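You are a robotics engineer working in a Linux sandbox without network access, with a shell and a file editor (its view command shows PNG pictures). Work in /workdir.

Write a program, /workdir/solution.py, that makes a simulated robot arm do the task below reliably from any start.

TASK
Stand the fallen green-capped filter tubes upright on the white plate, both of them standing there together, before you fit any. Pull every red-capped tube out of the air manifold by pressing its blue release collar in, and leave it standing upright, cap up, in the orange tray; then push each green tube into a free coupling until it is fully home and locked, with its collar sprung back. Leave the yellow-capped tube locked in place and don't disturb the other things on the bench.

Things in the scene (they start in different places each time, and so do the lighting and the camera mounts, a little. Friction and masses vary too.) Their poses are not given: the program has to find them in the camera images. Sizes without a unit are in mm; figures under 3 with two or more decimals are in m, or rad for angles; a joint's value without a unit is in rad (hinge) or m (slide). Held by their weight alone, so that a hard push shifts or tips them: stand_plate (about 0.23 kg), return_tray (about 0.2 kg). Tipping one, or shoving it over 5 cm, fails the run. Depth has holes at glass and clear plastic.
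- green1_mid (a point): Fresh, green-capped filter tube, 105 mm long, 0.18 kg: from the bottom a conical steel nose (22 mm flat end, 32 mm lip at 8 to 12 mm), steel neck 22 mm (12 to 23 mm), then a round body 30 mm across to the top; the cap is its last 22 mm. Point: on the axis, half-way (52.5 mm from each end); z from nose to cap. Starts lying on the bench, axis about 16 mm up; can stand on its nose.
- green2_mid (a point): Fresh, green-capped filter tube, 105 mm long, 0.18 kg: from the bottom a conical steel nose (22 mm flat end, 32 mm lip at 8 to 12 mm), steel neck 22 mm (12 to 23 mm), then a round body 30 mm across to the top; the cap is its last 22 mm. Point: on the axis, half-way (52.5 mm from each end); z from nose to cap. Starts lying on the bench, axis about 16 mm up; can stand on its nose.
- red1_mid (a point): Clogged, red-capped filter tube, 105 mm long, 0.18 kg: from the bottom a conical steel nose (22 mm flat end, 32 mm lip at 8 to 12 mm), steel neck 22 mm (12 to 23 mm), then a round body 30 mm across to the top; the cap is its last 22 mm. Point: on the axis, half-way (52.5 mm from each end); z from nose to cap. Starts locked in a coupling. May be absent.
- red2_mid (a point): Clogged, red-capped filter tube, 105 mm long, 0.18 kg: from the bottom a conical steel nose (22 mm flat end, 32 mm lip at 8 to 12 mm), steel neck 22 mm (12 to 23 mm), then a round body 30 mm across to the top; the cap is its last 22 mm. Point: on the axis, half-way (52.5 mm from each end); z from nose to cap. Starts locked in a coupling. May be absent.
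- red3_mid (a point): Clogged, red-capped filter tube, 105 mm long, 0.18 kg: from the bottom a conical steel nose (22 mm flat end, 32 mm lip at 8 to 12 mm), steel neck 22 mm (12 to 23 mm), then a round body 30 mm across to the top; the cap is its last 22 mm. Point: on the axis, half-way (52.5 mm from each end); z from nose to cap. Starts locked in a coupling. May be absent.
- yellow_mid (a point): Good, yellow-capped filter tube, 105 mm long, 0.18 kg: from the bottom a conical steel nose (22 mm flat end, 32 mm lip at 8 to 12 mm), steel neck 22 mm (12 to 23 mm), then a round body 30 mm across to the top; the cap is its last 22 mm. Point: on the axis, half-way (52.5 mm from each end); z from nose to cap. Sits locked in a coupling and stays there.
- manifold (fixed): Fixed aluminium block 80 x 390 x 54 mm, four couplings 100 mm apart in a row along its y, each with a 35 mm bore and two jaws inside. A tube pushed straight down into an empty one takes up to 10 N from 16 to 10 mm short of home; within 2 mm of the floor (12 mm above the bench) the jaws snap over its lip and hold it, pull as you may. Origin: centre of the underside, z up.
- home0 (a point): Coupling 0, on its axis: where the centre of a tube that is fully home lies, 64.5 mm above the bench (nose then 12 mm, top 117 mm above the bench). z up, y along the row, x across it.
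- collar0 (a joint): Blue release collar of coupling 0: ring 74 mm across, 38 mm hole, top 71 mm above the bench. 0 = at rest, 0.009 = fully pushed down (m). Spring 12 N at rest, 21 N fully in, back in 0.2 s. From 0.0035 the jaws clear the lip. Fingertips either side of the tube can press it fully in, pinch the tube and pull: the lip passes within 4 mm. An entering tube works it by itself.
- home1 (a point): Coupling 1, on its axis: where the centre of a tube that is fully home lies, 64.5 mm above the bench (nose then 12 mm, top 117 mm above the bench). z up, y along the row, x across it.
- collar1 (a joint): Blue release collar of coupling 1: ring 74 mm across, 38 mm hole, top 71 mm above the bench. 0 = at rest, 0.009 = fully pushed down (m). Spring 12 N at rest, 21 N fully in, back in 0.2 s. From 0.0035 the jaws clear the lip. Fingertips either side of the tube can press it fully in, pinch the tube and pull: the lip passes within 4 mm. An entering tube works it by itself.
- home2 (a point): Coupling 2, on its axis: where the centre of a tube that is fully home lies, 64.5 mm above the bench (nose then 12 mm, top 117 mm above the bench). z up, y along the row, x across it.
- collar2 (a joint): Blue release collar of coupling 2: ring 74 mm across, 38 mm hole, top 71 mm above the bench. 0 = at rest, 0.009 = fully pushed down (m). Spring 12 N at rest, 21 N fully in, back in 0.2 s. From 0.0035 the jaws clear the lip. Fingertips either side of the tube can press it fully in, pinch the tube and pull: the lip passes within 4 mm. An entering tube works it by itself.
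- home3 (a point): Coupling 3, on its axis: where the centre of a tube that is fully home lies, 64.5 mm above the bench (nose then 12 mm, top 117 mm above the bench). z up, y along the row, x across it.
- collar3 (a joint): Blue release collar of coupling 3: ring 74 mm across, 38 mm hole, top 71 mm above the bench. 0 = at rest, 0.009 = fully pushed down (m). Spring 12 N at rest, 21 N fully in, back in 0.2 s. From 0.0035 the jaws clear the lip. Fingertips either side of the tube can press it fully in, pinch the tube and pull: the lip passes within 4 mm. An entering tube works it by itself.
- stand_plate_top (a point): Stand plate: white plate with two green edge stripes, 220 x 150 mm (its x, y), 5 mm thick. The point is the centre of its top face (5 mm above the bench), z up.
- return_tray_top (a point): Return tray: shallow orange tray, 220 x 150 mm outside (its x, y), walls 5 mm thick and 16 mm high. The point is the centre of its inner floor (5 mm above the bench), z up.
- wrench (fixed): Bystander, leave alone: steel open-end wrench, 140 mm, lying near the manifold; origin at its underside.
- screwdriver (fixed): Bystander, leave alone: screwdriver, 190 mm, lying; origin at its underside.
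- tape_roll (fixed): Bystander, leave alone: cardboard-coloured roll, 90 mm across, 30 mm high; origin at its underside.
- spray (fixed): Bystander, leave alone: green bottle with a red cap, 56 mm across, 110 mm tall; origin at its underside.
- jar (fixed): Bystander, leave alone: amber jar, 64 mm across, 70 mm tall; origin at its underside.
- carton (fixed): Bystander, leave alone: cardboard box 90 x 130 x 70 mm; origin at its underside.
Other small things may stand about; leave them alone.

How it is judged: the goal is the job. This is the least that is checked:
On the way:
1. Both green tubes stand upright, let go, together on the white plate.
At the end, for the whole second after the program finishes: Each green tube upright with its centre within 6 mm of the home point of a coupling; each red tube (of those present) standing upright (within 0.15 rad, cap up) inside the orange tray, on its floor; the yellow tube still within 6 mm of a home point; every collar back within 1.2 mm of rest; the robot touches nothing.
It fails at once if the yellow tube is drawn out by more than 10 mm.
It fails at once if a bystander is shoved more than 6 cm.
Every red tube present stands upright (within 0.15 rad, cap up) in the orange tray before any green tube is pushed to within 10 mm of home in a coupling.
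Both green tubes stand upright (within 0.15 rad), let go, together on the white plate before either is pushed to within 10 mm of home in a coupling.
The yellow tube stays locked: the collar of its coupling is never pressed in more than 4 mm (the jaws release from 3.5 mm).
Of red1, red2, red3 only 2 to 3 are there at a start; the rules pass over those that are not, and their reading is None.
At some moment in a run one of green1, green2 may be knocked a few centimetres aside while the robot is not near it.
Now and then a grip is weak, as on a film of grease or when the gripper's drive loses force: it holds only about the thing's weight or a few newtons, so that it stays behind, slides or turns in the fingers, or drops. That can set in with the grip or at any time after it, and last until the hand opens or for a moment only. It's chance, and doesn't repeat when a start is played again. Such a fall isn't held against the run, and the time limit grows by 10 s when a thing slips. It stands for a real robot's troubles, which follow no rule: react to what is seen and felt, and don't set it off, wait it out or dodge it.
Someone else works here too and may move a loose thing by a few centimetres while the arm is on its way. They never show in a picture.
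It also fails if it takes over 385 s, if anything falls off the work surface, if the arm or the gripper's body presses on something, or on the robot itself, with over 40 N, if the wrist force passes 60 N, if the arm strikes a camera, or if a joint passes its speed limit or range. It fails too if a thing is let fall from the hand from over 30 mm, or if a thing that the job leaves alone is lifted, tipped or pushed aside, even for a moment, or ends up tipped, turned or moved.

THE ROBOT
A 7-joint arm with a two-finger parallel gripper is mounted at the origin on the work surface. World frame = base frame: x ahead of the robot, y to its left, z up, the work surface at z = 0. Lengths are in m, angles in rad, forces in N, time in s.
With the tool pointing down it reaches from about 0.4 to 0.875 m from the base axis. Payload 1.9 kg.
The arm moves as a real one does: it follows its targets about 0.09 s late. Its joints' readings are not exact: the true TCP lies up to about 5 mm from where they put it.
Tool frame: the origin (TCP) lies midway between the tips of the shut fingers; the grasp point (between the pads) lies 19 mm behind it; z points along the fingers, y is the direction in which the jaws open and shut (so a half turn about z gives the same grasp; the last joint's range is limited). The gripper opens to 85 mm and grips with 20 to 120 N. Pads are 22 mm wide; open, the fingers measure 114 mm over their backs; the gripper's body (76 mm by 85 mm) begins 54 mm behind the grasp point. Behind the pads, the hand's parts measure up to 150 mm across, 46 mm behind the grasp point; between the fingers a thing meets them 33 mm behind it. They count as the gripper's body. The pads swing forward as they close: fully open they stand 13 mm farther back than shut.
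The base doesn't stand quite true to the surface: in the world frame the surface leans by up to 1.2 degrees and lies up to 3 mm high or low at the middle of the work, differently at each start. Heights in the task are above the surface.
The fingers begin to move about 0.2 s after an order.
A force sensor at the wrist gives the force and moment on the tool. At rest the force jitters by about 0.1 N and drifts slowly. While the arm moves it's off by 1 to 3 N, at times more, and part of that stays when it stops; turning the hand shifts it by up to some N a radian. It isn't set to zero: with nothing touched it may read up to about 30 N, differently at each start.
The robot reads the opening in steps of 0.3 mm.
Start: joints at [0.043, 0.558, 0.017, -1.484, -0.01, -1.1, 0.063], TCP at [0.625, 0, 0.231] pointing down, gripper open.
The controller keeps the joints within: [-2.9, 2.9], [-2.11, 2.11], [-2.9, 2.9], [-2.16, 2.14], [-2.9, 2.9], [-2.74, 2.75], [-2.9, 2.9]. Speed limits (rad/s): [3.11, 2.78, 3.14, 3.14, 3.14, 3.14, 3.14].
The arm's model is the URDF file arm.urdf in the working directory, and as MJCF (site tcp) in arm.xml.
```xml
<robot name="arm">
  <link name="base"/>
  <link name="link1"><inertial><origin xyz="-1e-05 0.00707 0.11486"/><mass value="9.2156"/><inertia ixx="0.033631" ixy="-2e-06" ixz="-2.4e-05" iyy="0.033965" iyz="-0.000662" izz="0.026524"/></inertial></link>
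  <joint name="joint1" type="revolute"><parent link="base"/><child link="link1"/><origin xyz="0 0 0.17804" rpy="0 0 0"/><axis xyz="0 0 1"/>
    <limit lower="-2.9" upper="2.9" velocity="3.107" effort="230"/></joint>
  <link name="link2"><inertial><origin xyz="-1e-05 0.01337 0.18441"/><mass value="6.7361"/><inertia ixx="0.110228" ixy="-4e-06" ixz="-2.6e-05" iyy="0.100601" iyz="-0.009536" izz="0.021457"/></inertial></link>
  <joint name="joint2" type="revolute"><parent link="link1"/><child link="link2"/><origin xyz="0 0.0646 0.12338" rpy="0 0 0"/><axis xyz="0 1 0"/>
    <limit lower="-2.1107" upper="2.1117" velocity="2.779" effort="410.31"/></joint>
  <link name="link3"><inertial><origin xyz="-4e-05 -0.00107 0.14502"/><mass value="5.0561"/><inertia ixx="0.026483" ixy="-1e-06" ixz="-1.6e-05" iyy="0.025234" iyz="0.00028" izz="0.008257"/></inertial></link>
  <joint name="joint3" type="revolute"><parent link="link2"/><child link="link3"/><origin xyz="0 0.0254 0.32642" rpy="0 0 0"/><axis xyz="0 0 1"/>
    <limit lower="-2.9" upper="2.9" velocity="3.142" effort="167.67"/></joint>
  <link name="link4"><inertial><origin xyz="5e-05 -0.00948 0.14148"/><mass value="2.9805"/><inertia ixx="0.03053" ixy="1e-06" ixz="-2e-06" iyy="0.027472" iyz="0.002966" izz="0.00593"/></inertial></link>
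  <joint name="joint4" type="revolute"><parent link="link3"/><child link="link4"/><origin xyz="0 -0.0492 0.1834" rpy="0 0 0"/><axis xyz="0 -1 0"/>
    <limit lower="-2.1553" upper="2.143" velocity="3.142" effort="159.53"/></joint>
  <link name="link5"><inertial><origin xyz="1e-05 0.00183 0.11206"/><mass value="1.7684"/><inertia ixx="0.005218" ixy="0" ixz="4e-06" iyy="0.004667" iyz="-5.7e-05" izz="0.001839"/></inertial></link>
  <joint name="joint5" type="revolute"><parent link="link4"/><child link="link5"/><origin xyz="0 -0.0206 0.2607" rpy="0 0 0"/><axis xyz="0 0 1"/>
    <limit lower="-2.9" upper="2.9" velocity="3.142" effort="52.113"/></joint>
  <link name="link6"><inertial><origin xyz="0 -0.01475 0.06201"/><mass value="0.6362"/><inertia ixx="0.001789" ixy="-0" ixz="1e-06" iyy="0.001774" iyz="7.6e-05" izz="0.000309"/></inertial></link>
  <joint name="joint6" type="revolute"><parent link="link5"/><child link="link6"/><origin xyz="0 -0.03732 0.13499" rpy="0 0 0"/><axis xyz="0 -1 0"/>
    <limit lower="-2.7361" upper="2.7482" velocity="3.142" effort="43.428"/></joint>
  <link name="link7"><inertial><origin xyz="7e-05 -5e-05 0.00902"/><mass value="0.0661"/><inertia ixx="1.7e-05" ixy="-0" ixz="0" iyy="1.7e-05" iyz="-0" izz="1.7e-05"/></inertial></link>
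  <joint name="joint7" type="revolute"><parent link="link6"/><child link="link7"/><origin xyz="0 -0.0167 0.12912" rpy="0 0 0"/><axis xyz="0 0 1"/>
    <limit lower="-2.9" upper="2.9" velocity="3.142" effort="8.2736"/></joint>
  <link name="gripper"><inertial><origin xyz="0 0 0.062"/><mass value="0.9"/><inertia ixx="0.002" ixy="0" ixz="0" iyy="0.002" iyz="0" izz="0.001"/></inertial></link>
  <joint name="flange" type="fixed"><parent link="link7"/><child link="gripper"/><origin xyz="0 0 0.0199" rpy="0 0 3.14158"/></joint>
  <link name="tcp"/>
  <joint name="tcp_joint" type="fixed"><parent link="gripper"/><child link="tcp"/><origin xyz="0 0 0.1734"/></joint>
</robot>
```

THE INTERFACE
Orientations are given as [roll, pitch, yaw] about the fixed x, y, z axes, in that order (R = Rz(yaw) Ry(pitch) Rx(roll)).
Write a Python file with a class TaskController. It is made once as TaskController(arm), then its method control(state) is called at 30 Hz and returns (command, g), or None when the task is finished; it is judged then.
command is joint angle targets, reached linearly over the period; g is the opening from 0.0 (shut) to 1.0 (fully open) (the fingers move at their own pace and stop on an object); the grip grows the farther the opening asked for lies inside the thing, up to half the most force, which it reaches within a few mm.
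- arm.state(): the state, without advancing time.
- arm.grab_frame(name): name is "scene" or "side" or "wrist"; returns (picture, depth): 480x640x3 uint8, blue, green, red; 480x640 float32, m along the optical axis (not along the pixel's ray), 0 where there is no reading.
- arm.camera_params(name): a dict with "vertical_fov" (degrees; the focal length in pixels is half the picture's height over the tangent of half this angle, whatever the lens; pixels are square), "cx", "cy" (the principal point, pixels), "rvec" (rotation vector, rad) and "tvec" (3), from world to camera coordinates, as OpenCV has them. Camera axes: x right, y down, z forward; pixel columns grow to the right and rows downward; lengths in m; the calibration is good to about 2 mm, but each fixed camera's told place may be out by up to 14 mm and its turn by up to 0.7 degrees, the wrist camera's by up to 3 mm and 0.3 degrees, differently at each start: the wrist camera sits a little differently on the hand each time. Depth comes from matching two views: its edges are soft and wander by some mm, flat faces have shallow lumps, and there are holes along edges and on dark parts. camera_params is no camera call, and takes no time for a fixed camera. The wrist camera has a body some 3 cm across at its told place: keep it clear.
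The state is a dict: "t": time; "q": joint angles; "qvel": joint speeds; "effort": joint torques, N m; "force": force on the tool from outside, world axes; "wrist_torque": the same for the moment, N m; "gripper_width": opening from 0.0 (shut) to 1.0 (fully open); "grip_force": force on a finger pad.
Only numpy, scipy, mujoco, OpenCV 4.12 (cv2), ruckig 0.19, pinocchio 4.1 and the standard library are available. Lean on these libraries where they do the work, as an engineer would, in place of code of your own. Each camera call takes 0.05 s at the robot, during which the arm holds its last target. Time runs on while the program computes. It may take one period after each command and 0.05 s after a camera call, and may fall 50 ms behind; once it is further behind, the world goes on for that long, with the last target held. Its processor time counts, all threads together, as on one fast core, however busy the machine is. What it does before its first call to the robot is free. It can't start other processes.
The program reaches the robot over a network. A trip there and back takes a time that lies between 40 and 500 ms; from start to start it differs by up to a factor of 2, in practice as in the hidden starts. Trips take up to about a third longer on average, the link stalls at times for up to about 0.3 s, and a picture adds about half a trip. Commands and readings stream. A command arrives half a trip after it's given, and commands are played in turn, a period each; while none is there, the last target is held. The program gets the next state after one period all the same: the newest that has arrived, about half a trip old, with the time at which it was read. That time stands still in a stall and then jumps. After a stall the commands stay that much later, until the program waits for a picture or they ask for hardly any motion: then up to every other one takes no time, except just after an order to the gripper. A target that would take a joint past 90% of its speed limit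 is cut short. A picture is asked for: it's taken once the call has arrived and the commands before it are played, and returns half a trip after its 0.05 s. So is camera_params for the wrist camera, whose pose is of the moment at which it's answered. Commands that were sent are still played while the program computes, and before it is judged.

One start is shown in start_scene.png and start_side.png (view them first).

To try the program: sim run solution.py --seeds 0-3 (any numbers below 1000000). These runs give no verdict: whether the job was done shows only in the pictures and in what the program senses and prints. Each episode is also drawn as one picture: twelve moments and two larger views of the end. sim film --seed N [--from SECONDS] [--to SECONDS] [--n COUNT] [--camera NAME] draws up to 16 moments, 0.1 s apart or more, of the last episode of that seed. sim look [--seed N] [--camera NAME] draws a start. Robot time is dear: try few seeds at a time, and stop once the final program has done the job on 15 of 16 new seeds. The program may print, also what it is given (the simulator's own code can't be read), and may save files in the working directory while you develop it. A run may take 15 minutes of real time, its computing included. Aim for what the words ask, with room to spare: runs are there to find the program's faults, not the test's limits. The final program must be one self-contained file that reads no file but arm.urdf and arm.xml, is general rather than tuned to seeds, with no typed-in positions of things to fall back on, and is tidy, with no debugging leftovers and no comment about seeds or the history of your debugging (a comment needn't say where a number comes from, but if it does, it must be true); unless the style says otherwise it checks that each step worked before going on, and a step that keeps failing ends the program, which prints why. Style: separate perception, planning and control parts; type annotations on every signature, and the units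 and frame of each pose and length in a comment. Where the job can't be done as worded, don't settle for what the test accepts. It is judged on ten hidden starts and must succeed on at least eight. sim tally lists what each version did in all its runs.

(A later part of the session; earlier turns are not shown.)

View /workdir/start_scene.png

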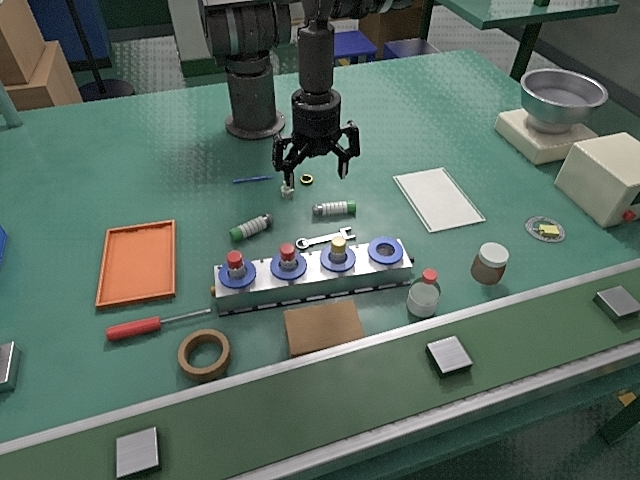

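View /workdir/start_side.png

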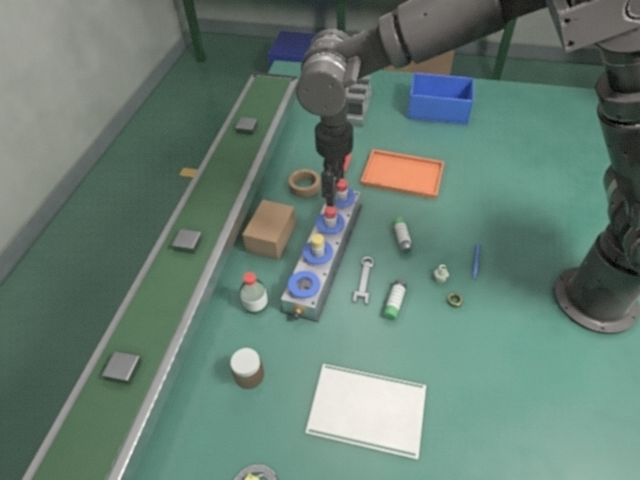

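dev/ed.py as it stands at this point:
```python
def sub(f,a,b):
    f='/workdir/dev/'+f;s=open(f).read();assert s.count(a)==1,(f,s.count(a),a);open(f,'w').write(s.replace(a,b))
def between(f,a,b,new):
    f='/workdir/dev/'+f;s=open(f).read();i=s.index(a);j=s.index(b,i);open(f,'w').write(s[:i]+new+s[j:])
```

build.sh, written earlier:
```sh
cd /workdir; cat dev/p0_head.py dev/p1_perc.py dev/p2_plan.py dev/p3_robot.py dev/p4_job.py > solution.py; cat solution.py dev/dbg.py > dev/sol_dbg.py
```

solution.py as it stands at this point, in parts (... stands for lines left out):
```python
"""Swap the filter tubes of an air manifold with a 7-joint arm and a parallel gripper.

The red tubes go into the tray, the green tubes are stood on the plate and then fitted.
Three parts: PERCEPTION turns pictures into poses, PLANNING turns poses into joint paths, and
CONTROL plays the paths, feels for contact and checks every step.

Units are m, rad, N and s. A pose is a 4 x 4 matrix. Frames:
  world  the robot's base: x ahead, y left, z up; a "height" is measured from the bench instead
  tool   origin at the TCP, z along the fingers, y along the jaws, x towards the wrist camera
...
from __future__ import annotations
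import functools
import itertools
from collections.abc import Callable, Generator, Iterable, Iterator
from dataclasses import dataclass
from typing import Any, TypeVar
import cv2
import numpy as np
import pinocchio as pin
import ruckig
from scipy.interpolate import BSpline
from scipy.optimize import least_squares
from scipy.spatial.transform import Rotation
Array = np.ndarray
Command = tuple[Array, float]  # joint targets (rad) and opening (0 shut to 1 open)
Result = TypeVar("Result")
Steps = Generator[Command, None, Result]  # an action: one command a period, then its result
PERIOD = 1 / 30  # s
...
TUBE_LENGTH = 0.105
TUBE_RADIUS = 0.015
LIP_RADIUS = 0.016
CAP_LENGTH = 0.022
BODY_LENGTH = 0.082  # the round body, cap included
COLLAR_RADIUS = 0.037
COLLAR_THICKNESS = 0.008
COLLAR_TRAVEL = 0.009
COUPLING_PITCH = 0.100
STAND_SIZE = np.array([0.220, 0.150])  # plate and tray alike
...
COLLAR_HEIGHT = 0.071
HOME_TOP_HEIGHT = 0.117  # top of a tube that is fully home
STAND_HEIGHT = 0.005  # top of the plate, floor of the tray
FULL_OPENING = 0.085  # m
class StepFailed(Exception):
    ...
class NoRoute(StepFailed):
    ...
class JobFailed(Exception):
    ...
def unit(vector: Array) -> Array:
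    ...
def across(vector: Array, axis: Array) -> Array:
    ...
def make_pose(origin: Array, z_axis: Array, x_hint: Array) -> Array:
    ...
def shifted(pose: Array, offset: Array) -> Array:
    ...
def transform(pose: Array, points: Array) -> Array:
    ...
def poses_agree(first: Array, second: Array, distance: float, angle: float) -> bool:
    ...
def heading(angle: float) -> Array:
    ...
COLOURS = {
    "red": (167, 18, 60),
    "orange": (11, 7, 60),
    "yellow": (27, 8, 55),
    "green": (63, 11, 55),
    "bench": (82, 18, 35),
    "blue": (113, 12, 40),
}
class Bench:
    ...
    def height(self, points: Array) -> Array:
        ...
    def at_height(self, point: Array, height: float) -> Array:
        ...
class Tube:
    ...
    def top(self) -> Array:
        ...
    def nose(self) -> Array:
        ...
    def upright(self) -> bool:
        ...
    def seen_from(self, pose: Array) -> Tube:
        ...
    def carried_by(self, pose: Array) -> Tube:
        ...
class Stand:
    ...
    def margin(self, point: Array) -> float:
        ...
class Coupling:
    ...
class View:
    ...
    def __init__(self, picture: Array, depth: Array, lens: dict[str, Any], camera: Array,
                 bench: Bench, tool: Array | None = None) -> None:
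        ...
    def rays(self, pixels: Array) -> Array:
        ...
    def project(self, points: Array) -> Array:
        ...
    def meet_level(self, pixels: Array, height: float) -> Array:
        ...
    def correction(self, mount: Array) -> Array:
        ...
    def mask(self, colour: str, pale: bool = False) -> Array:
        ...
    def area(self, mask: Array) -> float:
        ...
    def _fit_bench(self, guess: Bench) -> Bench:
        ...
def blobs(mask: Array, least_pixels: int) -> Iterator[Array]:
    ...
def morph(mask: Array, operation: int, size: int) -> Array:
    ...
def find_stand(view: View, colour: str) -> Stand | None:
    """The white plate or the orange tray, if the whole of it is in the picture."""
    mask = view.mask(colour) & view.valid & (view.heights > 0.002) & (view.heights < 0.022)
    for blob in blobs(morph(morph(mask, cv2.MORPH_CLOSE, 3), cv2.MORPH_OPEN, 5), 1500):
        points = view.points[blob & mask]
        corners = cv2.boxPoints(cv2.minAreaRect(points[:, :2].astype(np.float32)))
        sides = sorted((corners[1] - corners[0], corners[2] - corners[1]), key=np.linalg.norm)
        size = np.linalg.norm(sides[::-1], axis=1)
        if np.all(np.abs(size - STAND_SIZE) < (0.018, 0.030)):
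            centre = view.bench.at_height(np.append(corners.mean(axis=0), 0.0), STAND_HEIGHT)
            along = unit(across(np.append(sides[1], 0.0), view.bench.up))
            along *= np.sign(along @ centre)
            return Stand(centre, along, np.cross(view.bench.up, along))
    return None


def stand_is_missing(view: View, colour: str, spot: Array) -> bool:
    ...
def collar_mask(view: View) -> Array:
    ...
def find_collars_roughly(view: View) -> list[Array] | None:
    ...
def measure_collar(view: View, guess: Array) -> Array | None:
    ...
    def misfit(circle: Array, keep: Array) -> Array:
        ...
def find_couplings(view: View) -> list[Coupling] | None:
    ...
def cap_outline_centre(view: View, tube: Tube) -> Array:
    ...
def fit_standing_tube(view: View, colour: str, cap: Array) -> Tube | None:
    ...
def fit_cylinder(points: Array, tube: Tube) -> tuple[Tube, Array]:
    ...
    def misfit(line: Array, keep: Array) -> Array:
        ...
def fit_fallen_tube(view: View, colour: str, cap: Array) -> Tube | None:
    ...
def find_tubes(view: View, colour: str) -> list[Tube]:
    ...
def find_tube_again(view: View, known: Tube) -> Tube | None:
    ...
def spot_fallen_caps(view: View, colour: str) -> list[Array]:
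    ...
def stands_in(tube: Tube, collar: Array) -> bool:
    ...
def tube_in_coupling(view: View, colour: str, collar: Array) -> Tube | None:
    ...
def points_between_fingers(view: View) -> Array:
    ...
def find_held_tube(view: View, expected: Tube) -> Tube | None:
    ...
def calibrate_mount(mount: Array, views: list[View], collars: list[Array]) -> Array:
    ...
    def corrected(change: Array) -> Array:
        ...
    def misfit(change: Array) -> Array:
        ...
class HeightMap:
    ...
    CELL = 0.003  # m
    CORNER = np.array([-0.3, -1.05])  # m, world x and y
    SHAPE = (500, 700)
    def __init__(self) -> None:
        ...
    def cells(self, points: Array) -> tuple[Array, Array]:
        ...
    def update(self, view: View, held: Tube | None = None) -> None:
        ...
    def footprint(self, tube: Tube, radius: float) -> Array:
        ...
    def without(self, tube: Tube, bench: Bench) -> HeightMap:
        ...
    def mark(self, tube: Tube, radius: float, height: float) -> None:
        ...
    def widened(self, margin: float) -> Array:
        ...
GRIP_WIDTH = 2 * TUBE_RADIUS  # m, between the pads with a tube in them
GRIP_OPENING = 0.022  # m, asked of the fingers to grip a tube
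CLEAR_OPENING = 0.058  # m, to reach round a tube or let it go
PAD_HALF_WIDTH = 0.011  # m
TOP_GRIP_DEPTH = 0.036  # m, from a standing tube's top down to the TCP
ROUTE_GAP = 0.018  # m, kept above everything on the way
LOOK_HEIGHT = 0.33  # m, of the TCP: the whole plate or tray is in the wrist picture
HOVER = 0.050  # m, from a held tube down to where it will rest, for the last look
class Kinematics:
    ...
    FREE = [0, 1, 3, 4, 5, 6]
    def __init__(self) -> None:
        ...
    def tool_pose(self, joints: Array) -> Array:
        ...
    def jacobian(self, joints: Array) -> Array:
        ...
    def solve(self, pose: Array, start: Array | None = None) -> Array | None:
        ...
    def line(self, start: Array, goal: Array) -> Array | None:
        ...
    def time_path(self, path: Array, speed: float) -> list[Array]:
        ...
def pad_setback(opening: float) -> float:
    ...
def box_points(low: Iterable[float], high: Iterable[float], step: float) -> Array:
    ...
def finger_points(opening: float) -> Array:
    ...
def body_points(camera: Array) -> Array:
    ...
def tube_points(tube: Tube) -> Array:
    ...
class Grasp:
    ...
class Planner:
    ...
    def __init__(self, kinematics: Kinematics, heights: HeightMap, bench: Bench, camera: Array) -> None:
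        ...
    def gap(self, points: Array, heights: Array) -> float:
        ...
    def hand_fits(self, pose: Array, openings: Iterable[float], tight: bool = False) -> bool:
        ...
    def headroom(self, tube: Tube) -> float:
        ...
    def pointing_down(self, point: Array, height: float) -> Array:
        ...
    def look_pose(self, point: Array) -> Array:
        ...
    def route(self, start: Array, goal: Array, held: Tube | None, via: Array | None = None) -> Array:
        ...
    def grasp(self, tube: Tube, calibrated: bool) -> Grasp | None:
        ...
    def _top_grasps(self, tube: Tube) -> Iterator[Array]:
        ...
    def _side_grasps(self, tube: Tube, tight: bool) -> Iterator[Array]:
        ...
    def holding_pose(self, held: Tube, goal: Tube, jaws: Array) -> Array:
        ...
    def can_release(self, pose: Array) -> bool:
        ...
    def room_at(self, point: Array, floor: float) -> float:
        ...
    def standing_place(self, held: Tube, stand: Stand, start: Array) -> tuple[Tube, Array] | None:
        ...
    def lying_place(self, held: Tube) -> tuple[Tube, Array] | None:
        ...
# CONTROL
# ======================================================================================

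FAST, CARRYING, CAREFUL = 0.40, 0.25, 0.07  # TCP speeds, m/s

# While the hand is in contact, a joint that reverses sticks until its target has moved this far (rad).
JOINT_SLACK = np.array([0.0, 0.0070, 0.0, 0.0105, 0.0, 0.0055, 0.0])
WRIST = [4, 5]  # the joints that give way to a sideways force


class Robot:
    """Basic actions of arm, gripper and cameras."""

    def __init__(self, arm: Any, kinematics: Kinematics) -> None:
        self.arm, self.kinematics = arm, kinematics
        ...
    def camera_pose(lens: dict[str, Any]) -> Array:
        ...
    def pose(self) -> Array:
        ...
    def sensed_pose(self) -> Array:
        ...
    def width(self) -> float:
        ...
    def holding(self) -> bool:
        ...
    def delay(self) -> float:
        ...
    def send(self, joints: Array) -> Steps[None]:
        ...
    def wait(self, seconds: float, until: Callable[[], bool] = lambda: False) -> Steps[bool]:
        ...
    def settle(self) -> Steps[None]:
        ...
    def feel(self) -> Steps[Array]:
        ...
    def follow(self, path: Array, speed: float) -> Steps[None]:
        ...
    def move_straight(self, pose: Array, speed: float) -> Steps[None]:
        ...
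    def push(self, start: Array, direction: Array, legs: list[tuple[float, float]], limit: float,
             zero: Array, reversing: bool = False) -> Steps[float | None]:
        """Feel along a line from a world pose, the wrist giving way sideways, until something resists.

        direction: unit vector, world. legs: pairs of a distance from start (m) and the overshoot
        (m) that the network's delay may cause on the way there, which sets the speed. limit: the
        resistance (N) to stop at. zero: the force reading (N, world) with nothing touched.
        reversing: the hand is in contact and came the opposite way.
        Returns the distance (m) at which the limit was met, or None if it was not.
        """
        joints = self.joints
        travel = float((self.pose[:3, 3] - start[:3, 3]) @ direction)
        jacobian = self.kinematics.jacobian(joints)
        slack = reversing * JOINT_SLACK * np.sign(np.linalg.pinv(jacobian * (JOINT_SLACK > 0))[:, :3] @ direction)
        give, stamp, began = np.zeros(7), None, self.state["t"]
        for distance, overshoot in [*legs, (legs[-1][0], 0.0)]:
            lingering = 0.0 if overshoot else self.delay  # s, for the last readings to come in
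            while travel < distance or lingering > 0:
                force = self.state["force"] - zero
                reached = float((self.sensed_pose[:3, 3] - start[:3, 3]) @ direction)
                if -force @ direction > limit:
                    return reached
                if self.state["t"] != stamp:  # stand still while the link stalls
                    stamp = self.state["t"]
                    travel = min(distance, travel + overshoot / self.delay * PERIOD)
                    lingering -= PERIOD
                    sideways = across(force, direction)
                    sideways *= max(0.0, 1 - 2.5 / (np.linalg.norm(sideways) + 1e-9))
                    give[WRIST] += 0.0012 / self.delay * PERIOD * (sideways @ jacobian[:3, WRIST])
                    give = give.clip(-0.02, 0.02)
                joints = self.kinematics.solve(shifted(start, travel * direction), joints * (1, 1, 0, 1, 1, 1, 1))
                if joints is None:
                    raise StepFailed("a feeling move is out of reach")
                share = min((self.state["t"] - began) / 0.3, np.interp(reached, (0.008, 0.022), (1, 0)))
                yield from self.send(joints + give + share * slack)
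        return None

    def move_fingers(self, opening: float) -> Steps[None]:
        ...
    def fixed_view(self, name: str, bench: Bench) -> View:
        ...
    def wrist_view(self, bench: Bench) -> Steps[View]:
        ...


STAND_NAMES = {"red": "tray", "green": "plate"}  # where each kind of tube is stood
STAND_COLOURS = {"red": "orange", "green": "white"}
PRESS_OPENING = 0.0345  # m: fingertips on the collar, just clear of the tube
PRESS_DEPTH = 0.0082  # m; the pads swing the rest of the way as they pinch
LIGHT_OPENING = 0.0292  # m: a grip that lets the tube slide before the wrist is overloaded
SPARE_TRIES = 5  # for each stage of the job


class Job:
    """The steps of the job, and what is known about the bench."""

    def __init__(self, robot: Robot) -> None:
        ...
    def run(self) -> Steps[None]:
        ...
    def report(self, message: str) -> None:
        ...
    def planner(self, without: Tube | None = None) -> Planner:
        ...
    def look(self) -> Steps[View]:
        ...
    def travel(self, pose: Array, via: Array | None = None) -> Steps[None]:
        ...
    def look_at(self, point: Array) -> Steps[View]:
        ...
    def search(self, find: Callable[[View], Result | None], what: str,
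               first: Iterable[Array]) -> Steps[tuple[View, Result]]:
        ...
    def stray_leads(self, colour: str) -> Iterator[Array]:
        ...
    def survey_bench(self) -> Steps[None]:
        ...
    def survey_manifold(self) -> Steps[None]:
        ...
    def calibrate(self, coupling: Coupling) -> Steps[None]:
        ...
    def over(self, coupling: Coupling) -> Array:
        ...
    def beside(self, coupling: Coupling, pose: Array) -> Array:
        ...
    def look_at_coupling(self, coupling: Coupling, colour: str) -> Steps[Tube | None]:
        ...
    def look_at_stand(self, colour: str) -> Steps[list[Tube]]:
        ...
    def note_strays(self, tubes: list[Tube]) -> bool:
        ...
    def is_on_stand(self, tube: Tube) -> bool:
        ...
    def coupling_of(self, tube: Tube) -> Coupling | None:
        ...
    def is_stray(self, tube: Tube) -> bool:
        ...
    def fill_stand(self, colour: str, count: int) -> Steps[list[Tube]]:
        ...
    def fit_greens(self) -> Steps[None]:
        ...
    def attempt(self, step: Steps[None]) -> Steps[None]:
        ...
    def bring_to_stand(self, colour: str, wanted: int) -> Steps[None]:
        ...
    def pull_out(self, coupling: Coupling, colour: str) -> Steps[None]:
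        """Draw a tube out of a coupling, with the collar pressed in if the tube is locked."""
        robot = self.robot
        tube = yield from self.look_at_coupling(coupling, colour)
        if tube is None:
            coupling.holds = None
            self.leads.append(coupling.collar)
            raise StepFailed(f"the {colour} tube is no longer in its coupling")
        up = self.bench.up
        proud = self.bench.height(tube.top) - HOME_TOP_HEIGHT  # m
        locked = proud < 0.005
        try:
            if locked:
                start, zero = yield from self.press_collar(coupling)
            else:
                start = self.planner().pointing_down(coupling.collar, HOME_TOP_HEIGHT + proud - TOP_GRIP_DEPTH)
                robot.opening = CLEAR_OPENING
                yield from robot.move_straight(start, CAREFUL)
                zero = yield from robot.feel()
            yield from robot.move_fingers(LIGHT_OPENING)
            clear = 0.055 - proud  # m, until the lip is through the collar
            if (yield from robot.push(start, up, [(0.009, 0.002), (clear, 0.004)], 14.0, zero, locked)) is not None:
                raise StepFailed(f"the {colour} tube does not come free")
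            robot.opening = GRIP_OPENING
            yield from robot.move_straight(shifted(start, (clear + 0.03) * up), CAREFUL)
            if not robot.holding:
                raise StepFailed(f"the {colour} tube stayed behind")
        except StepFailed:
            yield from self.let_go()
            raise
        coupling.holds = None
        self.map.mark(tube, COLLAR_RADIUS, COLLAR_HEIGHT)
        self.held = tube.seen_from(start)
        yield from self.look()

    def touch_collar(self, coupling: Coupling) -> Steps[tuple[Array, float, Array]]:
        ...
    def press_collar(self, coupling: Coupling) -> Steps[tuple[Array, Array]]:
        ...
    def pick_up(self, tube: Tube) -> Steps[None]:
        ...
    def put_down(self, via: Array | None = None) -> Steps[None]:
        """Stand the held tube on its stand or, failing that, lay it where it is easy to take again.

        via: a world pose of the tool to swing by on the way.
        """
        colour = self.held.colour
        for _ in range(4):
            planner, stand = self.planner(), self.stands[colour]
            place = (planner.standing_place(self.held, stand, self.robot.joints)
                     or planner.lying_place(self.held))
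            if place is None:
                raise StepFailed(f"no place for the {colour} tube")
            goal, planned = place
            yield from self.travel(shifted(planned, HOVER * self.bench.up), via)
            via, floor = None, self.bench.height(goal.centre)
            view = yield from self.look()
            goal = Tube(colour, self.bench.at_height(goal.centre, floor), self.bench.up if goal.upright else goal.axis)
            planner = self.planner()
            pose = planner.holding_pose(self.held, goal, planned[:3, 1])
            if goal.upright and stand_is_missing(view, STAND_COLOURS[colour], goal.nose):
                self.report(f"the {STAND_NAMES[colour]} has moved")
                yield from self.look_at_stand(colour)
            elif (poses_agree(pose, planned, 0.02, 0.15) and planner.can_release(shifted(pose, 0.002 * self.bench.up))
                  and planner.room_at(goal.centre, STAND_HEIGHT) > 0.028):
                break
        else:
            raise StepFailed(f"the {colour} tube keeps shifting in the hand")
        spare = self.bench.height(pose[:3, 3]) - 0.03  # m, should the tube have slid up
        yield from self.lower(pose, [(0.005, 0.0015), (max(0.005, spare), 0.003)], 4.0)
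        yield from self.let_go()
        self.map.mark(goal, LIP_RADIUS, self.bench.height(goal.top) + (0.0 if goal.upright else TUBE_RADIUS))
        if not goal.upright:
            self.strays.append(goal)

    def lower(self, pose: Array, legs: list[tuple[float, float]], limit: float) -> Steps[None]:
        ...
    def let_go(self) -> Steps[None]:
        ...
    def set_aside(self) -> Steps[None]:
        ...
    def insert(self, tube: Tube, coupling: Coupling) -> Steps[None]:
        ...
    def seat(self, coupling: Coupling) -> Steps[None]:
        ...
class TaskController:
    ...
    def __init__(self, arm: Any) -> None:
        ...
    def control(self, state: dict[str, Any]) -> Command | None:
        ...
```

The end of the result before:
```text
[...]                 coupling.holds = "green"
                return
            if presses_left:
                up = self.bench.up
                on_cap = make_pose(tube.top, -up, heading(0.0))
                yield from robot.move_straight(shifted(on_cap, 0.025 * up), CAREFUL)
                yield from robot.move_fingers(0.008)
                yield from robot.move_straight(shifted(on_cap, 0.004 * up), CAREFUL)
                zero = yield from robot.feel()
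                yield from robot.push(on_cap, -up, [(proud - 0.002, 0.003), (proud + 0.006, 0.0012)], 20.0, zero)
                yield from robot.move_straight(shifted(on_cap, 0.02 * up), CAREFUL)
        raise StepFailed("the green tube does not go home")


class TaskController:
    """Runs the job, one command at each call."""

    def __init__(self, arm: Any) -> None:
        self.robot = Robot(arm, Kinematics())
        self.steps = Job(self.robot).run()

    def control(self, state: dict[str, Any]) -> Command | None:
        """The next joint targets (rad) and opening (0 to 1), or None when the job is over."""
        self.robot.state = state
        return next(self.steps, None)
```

```bash
cd /workdir; python3 - <<'E'
import sys;sys.path.insert(0,'dev')
from ed import *
H='p0_head.py';P='p1_perc.py';L='p2_plan.py';J='p4_job.py';R='p3_robot.py'
sub(P,'''    mask = view.mask(colour) & view.valid & (view.heights > 0.002) & (view.heights < 0.022)
''','''    highest = 0.022 if colour == "orange" else 0.011  # m; the tray has walls
    mask = view.mask(colour) & view.valid & (view.heights > 0.002) & (view.heights < highest)
''')
sub(R,'''WRIST = [4, 5]  # the joints that give way to a sideways force
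''','''SLACK_FADE = (0.008, 0.022)  # m of travel, over which that allowance is withdrawn
WRIST = [4, 5]  # the joints that give way to a sideways force
GIVE_THRESHOLD = 2.5  # N
GIVE_RATE = 0.0012  # rad for each N m about a wrist joint, in each delay
''')
sub(R,'''        slack = reversing * JOINT_SLACK * np.sign(np.linalg.pinv(jacobian * (JOINT_SLACK > 0))[:, :3] @ direction)
''','''        senses = np.sign(np.linalg.pinv(jacobian * (JOINT_SLACK > 0))[:, :3] @ direction)
        slack = reversing * JOINT_SLACK * senses  # rad
''')
sub(R,'1 - 2.5 /','1 - GIVE_THRESHOLD /');sub(R,'+= 0.0012 /','+= GIVE_RATE /')
sub(R,'joints * (1, 1, 0, 1, 1, 1, 1))','joints)');sub(R,'np.interp(reached, (0.008, 0.022), (1, 0))','np.interp(reached, SLACK_FADE, (1, 0))')
sub(J,'''            if (yield from robot.push(start, up, [(0.009, 0.002), (clear, 0.004)], 14.0, zero, locked)) is not None:
''','''            legs = [(COLLAR_TRAVEL, 0.002), (clear, 0.004)]
            if (yield from robot.push(start, up, legs, 14.0, zero, reversing=locked)) is not None:
''')
sub(J,'''            goal = Tube(colour, self.bench.at_height(goal.centre, floor), self.bench.up if goal.upright else goal.axis)
''','''            axis = self.bench.up if goal.upright else goal.axis
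            goal = Tube(colour, self.bench.at_height(goal.centre, floor), axis)
''')
sub(J,'''            elif (poses_agree(pose, planned, 0.02, 0.15) and planner.can_release(shifted(pose, 0.002 * self.bench.up))
                  and planner.room_at(goal.centre, STAND_HEIGHT) > 0.028):''','''            elif (poses_agree(pose, planned, 0.02, 0.15) and planner.room_at(goal.centre, STAND_HEIGHT) > 0.028
                  and planner.can_release(shifted(pose, 0.002 * self.bench.up))):''')
sub(J,"for each stage of the job","for each stage of the job")
sub(H,"The red tubes go into the tray, the green tubes are stood on the plate and then fitted.","The green tubes are stood on the plate, the red ones go into the tray, then the green ones are fitted.")
E
sh dev/build.sh; wc -l dev/p?_*.py; grep -o "def [a-z_]*" solution.py | sort | uniq -d; sed -n '/^# PLANNING/,/^# CONTROL/p' solution.py | sed -n '75,330p'
```

```bash
cd /workdir; cat dev/sol_dbg.py dev/inject.py > dev/sol_inj.py; rm -rf data/r2255* data/r2256*; sim run dev/sol_inj.py --seeds 18-21 | grep -v "delay\|drawn\|contact at"
```

```text
  107 dev/p0_head.py
  548 dev/p1_perc.py
  306 dev/p2_plan.py
  163 dev/p3_robot.py
  490 dev/p4_job.py
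 1614 total
def __init__
def misfit
        durations = np.maximum(np.linalg.norm(np.diff(positions, axis=0), axis=1) / speed,
                               np.max(np.abs(np.diff(path, axis=0)) / joint_speeds, axis=1))
        stations = np.append(0.0, np.cumsum(durations + 1e-9))  # s, at full speed
        limits = ruckig.InputParameter(1)
        limits.target_position = [stations[-1]]
        limits.max_velocity, limits.max_acceleration, limits.max_jerk = [1.0], [3.5], [25.0]
        profile = ruckig.Trajectory(1)
        ruckig.Ruckig(1).calculate(limits, profile)
        times = np.arange(PERIOD, profile.duration + PERIOD, PERIOD).clip(max=profile.duration)
        reached = [profile.at_time(time)[0][0] for time in times]
        return list(np.column_stack([np.interp(reached, stations, column) for column in path.T]))


def pad_setback(opening: float) -> float:
    """How far (m) the fingertips stand behind the TCP at an opening (m), as the pads swing."""
    link, pivot = 0.0575, 0.0057  # m: the finger's link, and half the opening where it stands straight
    return float(np.sqrt(link**2 - pivot**2) - np.sqrt(link**2 - (opening / 2 - pivot) ** 2))


def box_points(low: Iterable[float], high: Iterable[float], step: float) -> Array:
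    """Points (m) on the surface of a box between two corners (m), about step (m) apart."""
    lines = [np.linspace(a, b, 2 + int(abs(b - a) / step)) for a, b in zip(low, high)]
    grid = np.stack(np.meshgrid(*lines, indexing="ij"), axis=-1)
    inside = np.zeros(grid.shape[:3], bool)
    inside[1:-1, 1:-1, 1:-1] = True
    return grid[~inside]


@functools.cache
def finger_points(opening: float) -> Array:
    """The outside (m, tool frame) of both fingers and their links at an opening (m)."""
    inner, tip = opening / 2, -pad_setback(opening)
    knuckle = box_points((-0.014, inner, tip - 0.044), (0.014, inner + 0.033, tip - 0.058), 0.006)
    elbow = np.array([0.0, 0.069 - inner - 0.033, -0.090 - tip + 0.044])  # from knuckle to elbow
    finger = np.vstack([
        box_points((-PAD_HALF_WIDTH, inner, tip), (PAD_HALF_WIDTH, inner + 0.008, tip - 0.038), 0.004),
        box_points((-0.008, inner + 0.008, tip - 0.010), (0.008, inner + 0.015, tip - 0.034), 0.005),
        box_points((-0.014, inner, tip - 0.036), (0.014, inner + 0.020, tip - 0.044), 0.006),
        box_points((-0.020, inner - 0.004, tip - 0.040), (0.020, inner + 0.014, -0.075), 0.009),
        *(knuckle[::step] + share * elbow for share, step in ((0.0, 1), (0.33, 3), (0.67, 3), (1.0, 3)))])
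    return np.vstack([finger, finger * (1, -1, 1)])


def body_points(camera: Array) -> Array:
    """The outside (m, tool frame) of the gripper's body, the wrist, and the camera at its place (m)."""
    return np.vstack([box_points((-0.038, -0.043, -0.073), (0.038, 0.043, -0.175), 0.012),
                      box_points((-0.048, -0.048, -0.175), (0.048, 0.048, -0.260), 0.025),
                      box_points((-0.085, -0.085, -0.260), (0.085, 0.085, -0.380), 0.035),
                      box_points(camera - 0.022, camera + 0.022, 0.015)])


def tube_points(tube: Tube) -> Array:
    """The outside (m) of a box round a tube, in the tube's frame of reference."""
    half = np.array([0.012, 0.012, TUBE_LENGTH / 2])
    frame = make_pose(tube.centre, tube.axis, np.eye(3)[np.argmin(np.abs(tube.axis))])
    return transform(frame, box_points(-half, half, 0.01))


@dataclass(frozen=True)
class Grasp:
    """How to take hold of a tube."""

    pose: Array  # tool, world frame
    opening: float  # m, on the way in
    before: Array  # tool, world frame: backed off along the fingers, for the last look


class Planner:
    """Chooses grasps, places and routes that keep clear of everything on a height map."""

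    def __init__(self, kinematics: Kinematics, heights: HeightMap, bench: Bench, camera: Array) -> None:
        """camera: the wrist camera's place (m, tool frame)."""
        self.kinematics, self.map, self.bench = kinematics, heights, bench
        self.close, self.roomy, self.wide = (heights.widened(margin) for margin in (0.003, 0.009, 0.015))
        self.body = body_points(camera)

    def gap(self, points: Array, heights: Array) -> float:
        """The least height (m) of world points (m) above a map's heights."""
        return float(np.min(self.bench.height(points) - heights[self.map.cells(points)]))

    def hand_fits(self, pose: Array, openings: Iterable[float], tight: bool = False) -> bool:
        """Whether the hand is free at a world pose with each of the openings (m).

        tight: with the small margins that only a calibrated camera allows.
        """
        fingers = transform(pose, np.vstack([finger_points(opening) for opening in openings]))
        body = transform(pose, self.body)
        if tight:
            return self.gap(fingers, self.close) > 0.0018 and self.gap(body, self.roomy) > 0.005
        return self.gap(fingers, self.roomy) > 0.0035 and self.gap(body, self.wide) > 0.008

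    def headroom(self, tube: Tube) -> float:
        """The height (m) of a carried tube (world frame) above the things beneath and beside it."""
        return self.gap(tube_points(tube), self.wide)

    def pointing_down(self, point: Array, height: float) -> Array:
        """The tool's world pose at a height (m) over a world point (m), camera ahead."""
        return make_pose(self.bench.at_height(point, height), -self.bench.up, heading(0.0))

    def look_pose(self, point: Array) -> Array:
        """A world pose of the tool from which a world point (m) and its surroundings are in view."""
        distance = np.linalg.norm(point[:2])
        return self.pointing_down(point * np.clip(distance, 0.34, 0.76) / distance, LOOK_HEIGHT)

    def route(self, start: Array, goal: Array, held: Tube | None, via: Array | None = None) -> Array:
        """A joint path (rad) to a world pose, arching as high as it must; held: tool frame.

        via: a world pose of the tool to swing by on the way.
        """
        end = self.kinematics.solve(goal)
        if end is None:
            raise NoRoute("a pose is out of reach")
        parts = [self.body, finger_points(FULL_OPENING if held is None else GRIP_WIDTH)]
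        points = np.vstack(parts + ([] if held is None else [tube_points(held)]))
        first = self.kinematics.tool_pose(start)
        ends = [(pose[:3, 3], self.gap(transform(pose, points), self.wide)) for pose in (first, goal)]
        corners = [(first, start)] + ([] if via is None else [(via, start)]) + [(goal, end)]
        level = min(first[2, 3], goal[2, 3])
        for rise in np.arange(0.0, max(0.02, 0.42 - level), 0.02):
            raised = [self.kinematics.solve(shifted(pose, (0, 0, max(0.0, level + rise - pose[2, 3]))), near)
                      for pose, near in corners]
            if any(joints is None for joints in raised):
                continue
            controls = np.array([start, *raised, end])
            knots = np.r_[0, 0, np.linspace(0, 1, len(controls) - 1), 1, 1]
            path = BSpline(knots, controls, 2)(np.linspace(0, 1, 81))
            poses = np.array([self.kinematics.tool_pose(joints) for joints in path[::2]])
            wanted = np.min([gap - 0.004 + 0.3 * np.linalg.norm(poses[:, :3, 3] - point, axis=1)
                             for point, gap in ends], axis=0).clip(max=ROUTE_GAP)  # less near a tight end
            if all(self.gap(transform(pose, points), self.wide) > gap for pose, gap in zip(poses, wanted)):
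                return path
        raise NoRoute("no free route")

    def grasp(self, tube: Tube, calibrated: bool) -> Grasp | None:
        """The best free and reachable grasp on a tube (world frame) that is off the map."""
        for tight in (False, True) if calibrated else (False,):
            for pose in self._top_grasps(tube) if tube.upright else self._side_grasps(tube, tight):
                backed = [shifted(pose, -distance * pose[:3, 2]) for distance in (0.02, 0.04, 0.065)]
                opening = next((opening for opening in (CLEAR_OPENING, 0.044, 0.038)[:2 + tight]
                                if self.hand_fits(pose, (opening, (opening + GRIP_WIDTH) / 2, GRIP_WIDTH), tight)
                                and all(self.hand_fits(step, (opening,), tight) for step in backed)), None)
                steps = (pose, backed[-1], shifted(pose, HOVER * self.bench.up))
                if opening is not None and all(self.kinematics.solve(step) is not None for step in steps):
                    return Grasp(pose, opening, backed[-1])
        return None

    def _top_grasps(self, tube: Tube) -> Iterator[Array]:
        """Tool poses (world) straight down over a standing tube."""
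        for turn in (0.0, 0.5, -0.5, 1.0, -1.0, 1.5, -1.5, 2.0, -2.0):  # rad
            yield make_pose(tube.top - TOP_GRIP_DEPTH * tube.axis, -tube.axis, heading(turn))

    def _side_grasps(self, tube: Tube, tight: bool) -> Iterator[Array]:
        """Tool poses (world) across a fallen tube.

        The hand leans towards the cap, so that it still points downwards once the tube is upright.
        Where things are in the way or the base is too near, it may grip less deeply, roll about the
        tube, or lean the other way; the tube may then have to be laid down somewhere better.
        """
        # How far (m) the pad's corner reaches past the tube's axis, and the roll (degrees).
        deep = [(0.011, 0), (0.009, 0)] + tight * [(0.008, 8), (0.008, -8)]
        shallow = tight * [(0.0045, 0), (0.0055, 14), (0.0055, -14), (0.0035, 20), (0.0035, -20)]
        # The lean (degrees), and the places (m, from the middle) that keep the tube off the palm.
        anywhere = (0.0, 0.012, -0.012, 0.024)
        forwards = [(40, anywhere), (30, anywhere), (50, (0.014, 0.026)), (62, (0.016, 0.028))]
        backwards = [(0, anywhere), (-25, anywhere), (-42, (0.0, -0.012)), (-60, (-0.016,))]
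        for (depth, roll), (degrees, stations) in itertools.chain.from_iterable(
                itertools.product(reaches, leans) for reaches in (deep, shallow) for leans in (forwards, backwards)):
            above = pin.exp3(np.radians(roll) * tube.axis) @ unit(across(self.bench.up, tube.axis))
            lean = np.radians(degrees)
            forward = -np.cos(lean) * above - np.sin(lean) * tube.axis
            beyond = (depth - PAD_HALF_WIDTH * abs(np.sin(lean))) / np.cos(lean) + pad_setback(GRIP_WIDTH)
            if beyond > -0.008:
                camera_sides = (-1, 1) if degrees >= 0 else (1, -1)  # on top of the hand first
                for side, station in itertools.product(camera_sides, stations):
                    point = tube.centre + station * tube.axis + beyond * forward
                    yield make_pose(point, forward, side * tube.axis)

    def holding_pose(self, held: Tube, goal: Tube, jaws: Array) -> Array:
        """The tool's world pose that puts a held tube (tool frame) at goal, jaws along a vector."""
        in_hand = make_pose(held.centre, held.axis, np.array([0.0, 1.0, 0.0]))
        return make_pose(goal.centre, goal.axis, jaws) @ np.linalg.inv(in_hand)

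    def can_release(self, pose: Array) -> bool:
        """Whether the hand can come down to a world pose, open there and back off."""
        above, away = shifted(pose, HOVER * self.bench.up), shifted(pose, -0.075 * pose[:3, 2])
        return (self.hand_fits(pose, (GRIP_WIDTH, CLEAR_OPENING))
                and self.hand_fits(away, (CLEAR_OPENING,))
                and all(self.kinematics.solve(step) is not None for step in (pose, above, away)))

    def room_at(self, point: Array, floor: float) -> float:
        """The distance (m) from a world point (m) to the nearest thing well above floor (m)."""
        row, column = self.map.cells(point)
        window = self.map.heights[row - 35:row + 36, column - 35:column + 36]
        distances = np.linalg.norm(np.argwhere(window > floor + 0.02) - 35, axis=1)
        return float(distances.min(initial=35) * self.map.CELL)

    def standing_place(self, held: Tube, stand: Stand, start: Array) -> tuple[Tube, Array] | None:
        """Where on a stand to leave a held tube (tool frame), and the tool's world pose for it."""
        offsets = [(0.058, 0), (-0.058, 0), (0, 0)]  # m, along and sideways
        offsets += list(itertools.product((0.06, -0.06, 0.03, -0.03, 0), (0.03, -0.03)))
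        for along, sideways in offsets:
            spot = stand.centre + along * stand.along + sideways * stand.sideways
            goal = Tube(held.colour, spot + self.bench.up * TUBE_LENGTH / 2, self.bench.up)
            if self.room_at(spot, STAND_HEIGHT) < 0.036:
                continue
            options = []
            for yaw in np.arange(16) * np.pi / 8:
                pose = self.holding_pose(held, goal, heading(yaw))
                joints = self.kinematics.solve(pose)
                if joints is not None:
                    travel = np.linalg.norm((joints - start) * (1, 1, 1, 1, 1, 1, 0.5))
                    options.append((travel + 2 * max(0.0, joints[5] + 0.7), pose))
            for _, pose in sorted(options, key=lambda option: option[0]):
                if self.can_release(pose):
                    return goal, pose
        return None

    def lying_place(self, held: Tube) -> tuple[Tube, Array] | None:
        """Where to lay a held tube (tool frame) so that it is easy to stand up, and the tool's pose."""
        spots = [self.bench.at_height(radius * heading(bearing), 0.0)
                 for bearing in (0.0, 0.2, -0.2, 0.3, -0.3, 1.1, -1.1) for radius in (0.48, 0.52, 0.45)]
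        for room, spot, end, side in itertools.product((0.055, 0.03), spots, (1, -1), (1, -1)):
            axis = end * unit(np.cross(self.bench.up, spot))
            goal = Tube(held.colour, spot + LIP_RADIUS * self.bench.up, axis)
            pose = self.holding_pose(held, goal, side * np.cross(self.bench.up, axis))
            flat = self.map.heights[self.map.footprint(goal, room)].max() < 0.004
            if flat and pose[2, 2] < -0.35 and self.can_release(shifted(pose, 0.002 * self.bench.up)):
                return goal, pose
        return None


# ======================================================================================
# CONTROL
```

```text
seed 18: ran (240.27 s, 4.95 s of it while the program computed)
  peaks (forces smoothed over 0.04 s; joint_speed as a share of its limit): {'wrist_N': 30.51, 'joint_speed': 0.53}; upsets: ['green1 knocked at 7.5 s']
  printed:
    DIR data/r226469129_28816
    PLAN 5
      3.8 s  0 of 2 green tubes stand on the plate
     29.6 s  1 of 2 green tubes stand on the plate
     29.6 s  trouble: no room to grasp the green tube
     31.7 s  the couplings hold ['yellow', 'red', 'red', 'red']
     47.3 s  1 of 2 green tubes stand on the plate
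     71.0 s  1 of 2 green tubes stand on the plate
     89.3 s  2 of 2 green tubes stand on the plate
     92.3 s  0 of 3 red tubes stand on the tray
    119.6 s  1 of 3 red tubes stand on the tray
          136.8 INJECT ('put_down/travel', 'red', 2, 2.1, 0.6, 0.0303)
    138.5 s  trouble: the red tube slipped out of the hand
    140.2 s  1 of 3 red tubes stand on the tray
    159.4 s  2 of 3 red tubes stand on the tray
    187.1 s  3 of 3 red tubes stand on the tray
    190.1 s  2 of 2 green tubes stand on the plate
    211.3 s  green tube -0.8 mm short of home, collar 0.4 mm in
    213.2 s  1 of 1 green tubes stand on the plate
          221.9 INJECT ('insert/lower/move_straight', 'green', 2, 0.0, 0.6, 0.0303)
    236.4 s  green tube -0.2 mm short of home, collar 0.5 mm in
    238.8 s  3 of 3 red tubes stand on the tray
    238.8 s  done: red tubes in the tray, green tubes locked
seed 19: ran (298.65 s, 6.63 s of it while the program computed)
  peaks (forces smoothed over 0.04 s; joint_speed as a share of its limit): {'wrist_N': 28.76, 'joint_speed': 0.53}; upsets: ['green2 knocked at 23.4 s']
  printed:
    DIR data/r226469123_28819
    PLAN 7
      4.2 s  0 of 2 green tubes stand on the plate
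          17.5 INJECT ('put_down/lower/move_straight', 'green', 1, 0.0, 0.6, 0.0303)
     24.3 s  0 of 2 green tubes stand on the plate
     43.6 s  0 of 2 green tubes stand on the plate
     65.9 s  1 of 2 green tubes stand on the plate
     91.1 s  1 of 2 green tubes stand on the plate
    111.6 s  2 of 2 green tubes stand on the plate
    113.9 s  the couplings hold ['red', None, 'red', 'yellow']
    130.3 s  0 of 2 red tubes stand on the tray
          149.6 INJECT ('put_down/travel', 'red', 1, 1.3, 0.6, 0.0303)
    152.5 s  trouble: the red tube slipped out of the hand
    154.3 s  0 of 2 red tubes stand on the tray
    178.5 s  0 of 2 red tubes stand on the tray
    185.8 s  trouble: the red tube slipped out of the hand
    188.1 s  0 of 2 red tubes stand on the tray
    212.7 s  1 of 2 red tubes stand on the tray
    243.1 s  2 of 2 red tubes stand on the tray
    246.3 s  2 of 2 green tubes stand on the plate
    269.2 s  green tube -0.1 mm short of home, collar 0.2 mm in
    271.3 s  1 of 1 green tubes stand on the plate
    294.7 s  green tube -0.1 mm short of home, collar 0.1 mm in
    297.1 s  2 of 2 red tubes stand on the tray
    297.1 s  done: red tubes in the tray, green tubes locked
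seed 20: ran (296.38 s, 6.51 s of it while the program computed)
  peaks (forces smoothed over 0.04 s; joint_speed as a share of its limit): {'wrist_N': 27.78, 'joint_speed': 0.53}; upsets: ['green1 was moved 26 mm at 2.4 s']
  printed:
    DIR data/r226469104_28825
    PLAN 4
      3.9 s  0 of 2 green tubes stand on the plate
     24.5 s  0 of 2 green tubes stand on the plate
     47.9 s  1 of 2 green tubes stand on the plate
     66.9 s  2 of 2 green tubes stand on the plate
     69.0 s  the couplings hold ['red', 'red', 'red', 'yellow']
     85.0 s  0 of 3 red tubes stand on the tray
          101.4 INJECT ('put_down/travel', 'red', 1, 0.1, 0.6, 0.0303)
    105.5 s  trouble: the red tube slipped out of the hand
    107.2 s  0 of 3 red tubes stand on the tray
    131.8 s  0 of 3 red tubes stand on the tray
    152.3 s  1 of 3 red tubes stand on the tray
    181.1 s  2 of 3 red tubes stand on the tray
    209.0 s  3 of 3 red tubes stand on the tray
    212.1 s  2 of 2 green tubes stand on the plate
          218.8 INJECT ('insert/travel', 'green', 1, 0.8, 0.07, 0.0301)
    221.1 s  trouble: the green tube slipped out of the hand
    224.2 s  1 of 2 green tubes stand on the plate
    246.8 s  2 of 2 green tubes stand on the plate
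    268.8 s  green tube -0.1 mm short of home, collar 0.2 mm in
    270.8 s  1 of 1 green tubes stand on the plate
    292.4 s  green tube -0.2 mm short of home, collar 0.1 mm in
    294.9 s  3 of 3 red tubes stand on the tray
    294.9 s  done: red tubes in the tray, green tubes locked
seed 21: ran (343.04 s, 6.53 s of it while the program computed)
  peaks (forces smoothed over 0.04 s; joint_speed as a share of its limit): {'wrist_N': 31.53, 'joint_speed': 0.53}; upsets: ['green1 knocked at 39.1 s']
  printed:
    DIR data/r226469112_28820
    PLAN 6
      4.2 s  0 of 2 green tubes stand on the plate
     29.2 s  1 of 2 green tubes stand on the plate
     50.4 s  1 of 2 green tubes stand on the plate
     75.4 s  1 of 2 green tubes stand on the plate
     99.3 s  2 of 2 green tubes stand on the plate
    101.5 s  the couplings hold ['red', 'red', 'red', 'yellow']
    118.1 s  0 of 3 red tubes stand on the tray
          137.5 INJECT ('put_down/travel', 'red', 1, 0.5, 0.6, 0.0303)
    141.2 s  trouble: the red tube slipped out of the hand
    143.0 s  0 of 3 red tubes stand on the tray
    165.1 s  0 of 3 red tubes stand on the tray
    186.4 s  1 of 3 red tubes stand on the tray
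    219.7 s  2 of 3 red tubes stand on the tray
    251.3 s  3 of 3 red tubes stand on the tray
    254.5 s  2 of 2 green tubes stand on the plate
    278.1 s  green tube -0.6 mm short of home, collar 0.5 mm in
    280.1 s  1 of 1 green tubes stand on the plate
          286.7 INJECT ('insert/travel', 'green', 2, 0.5, 0.6, 0.0303)
    289.9 s  trouble: the green tube slipped out of the hand
    293.4 s  0 of 1 green tubes stand on the plate
    315.5 s  1 of 1 green tubes stand on the plate
    339.1 s  green tube -0.7 mm short of home, collar 0.4 mm in
    341.5 s  3 of 3 red tubes stand on the tray
    341.5 s  done: red tubes in the tray, green tubes locked
4 run
```

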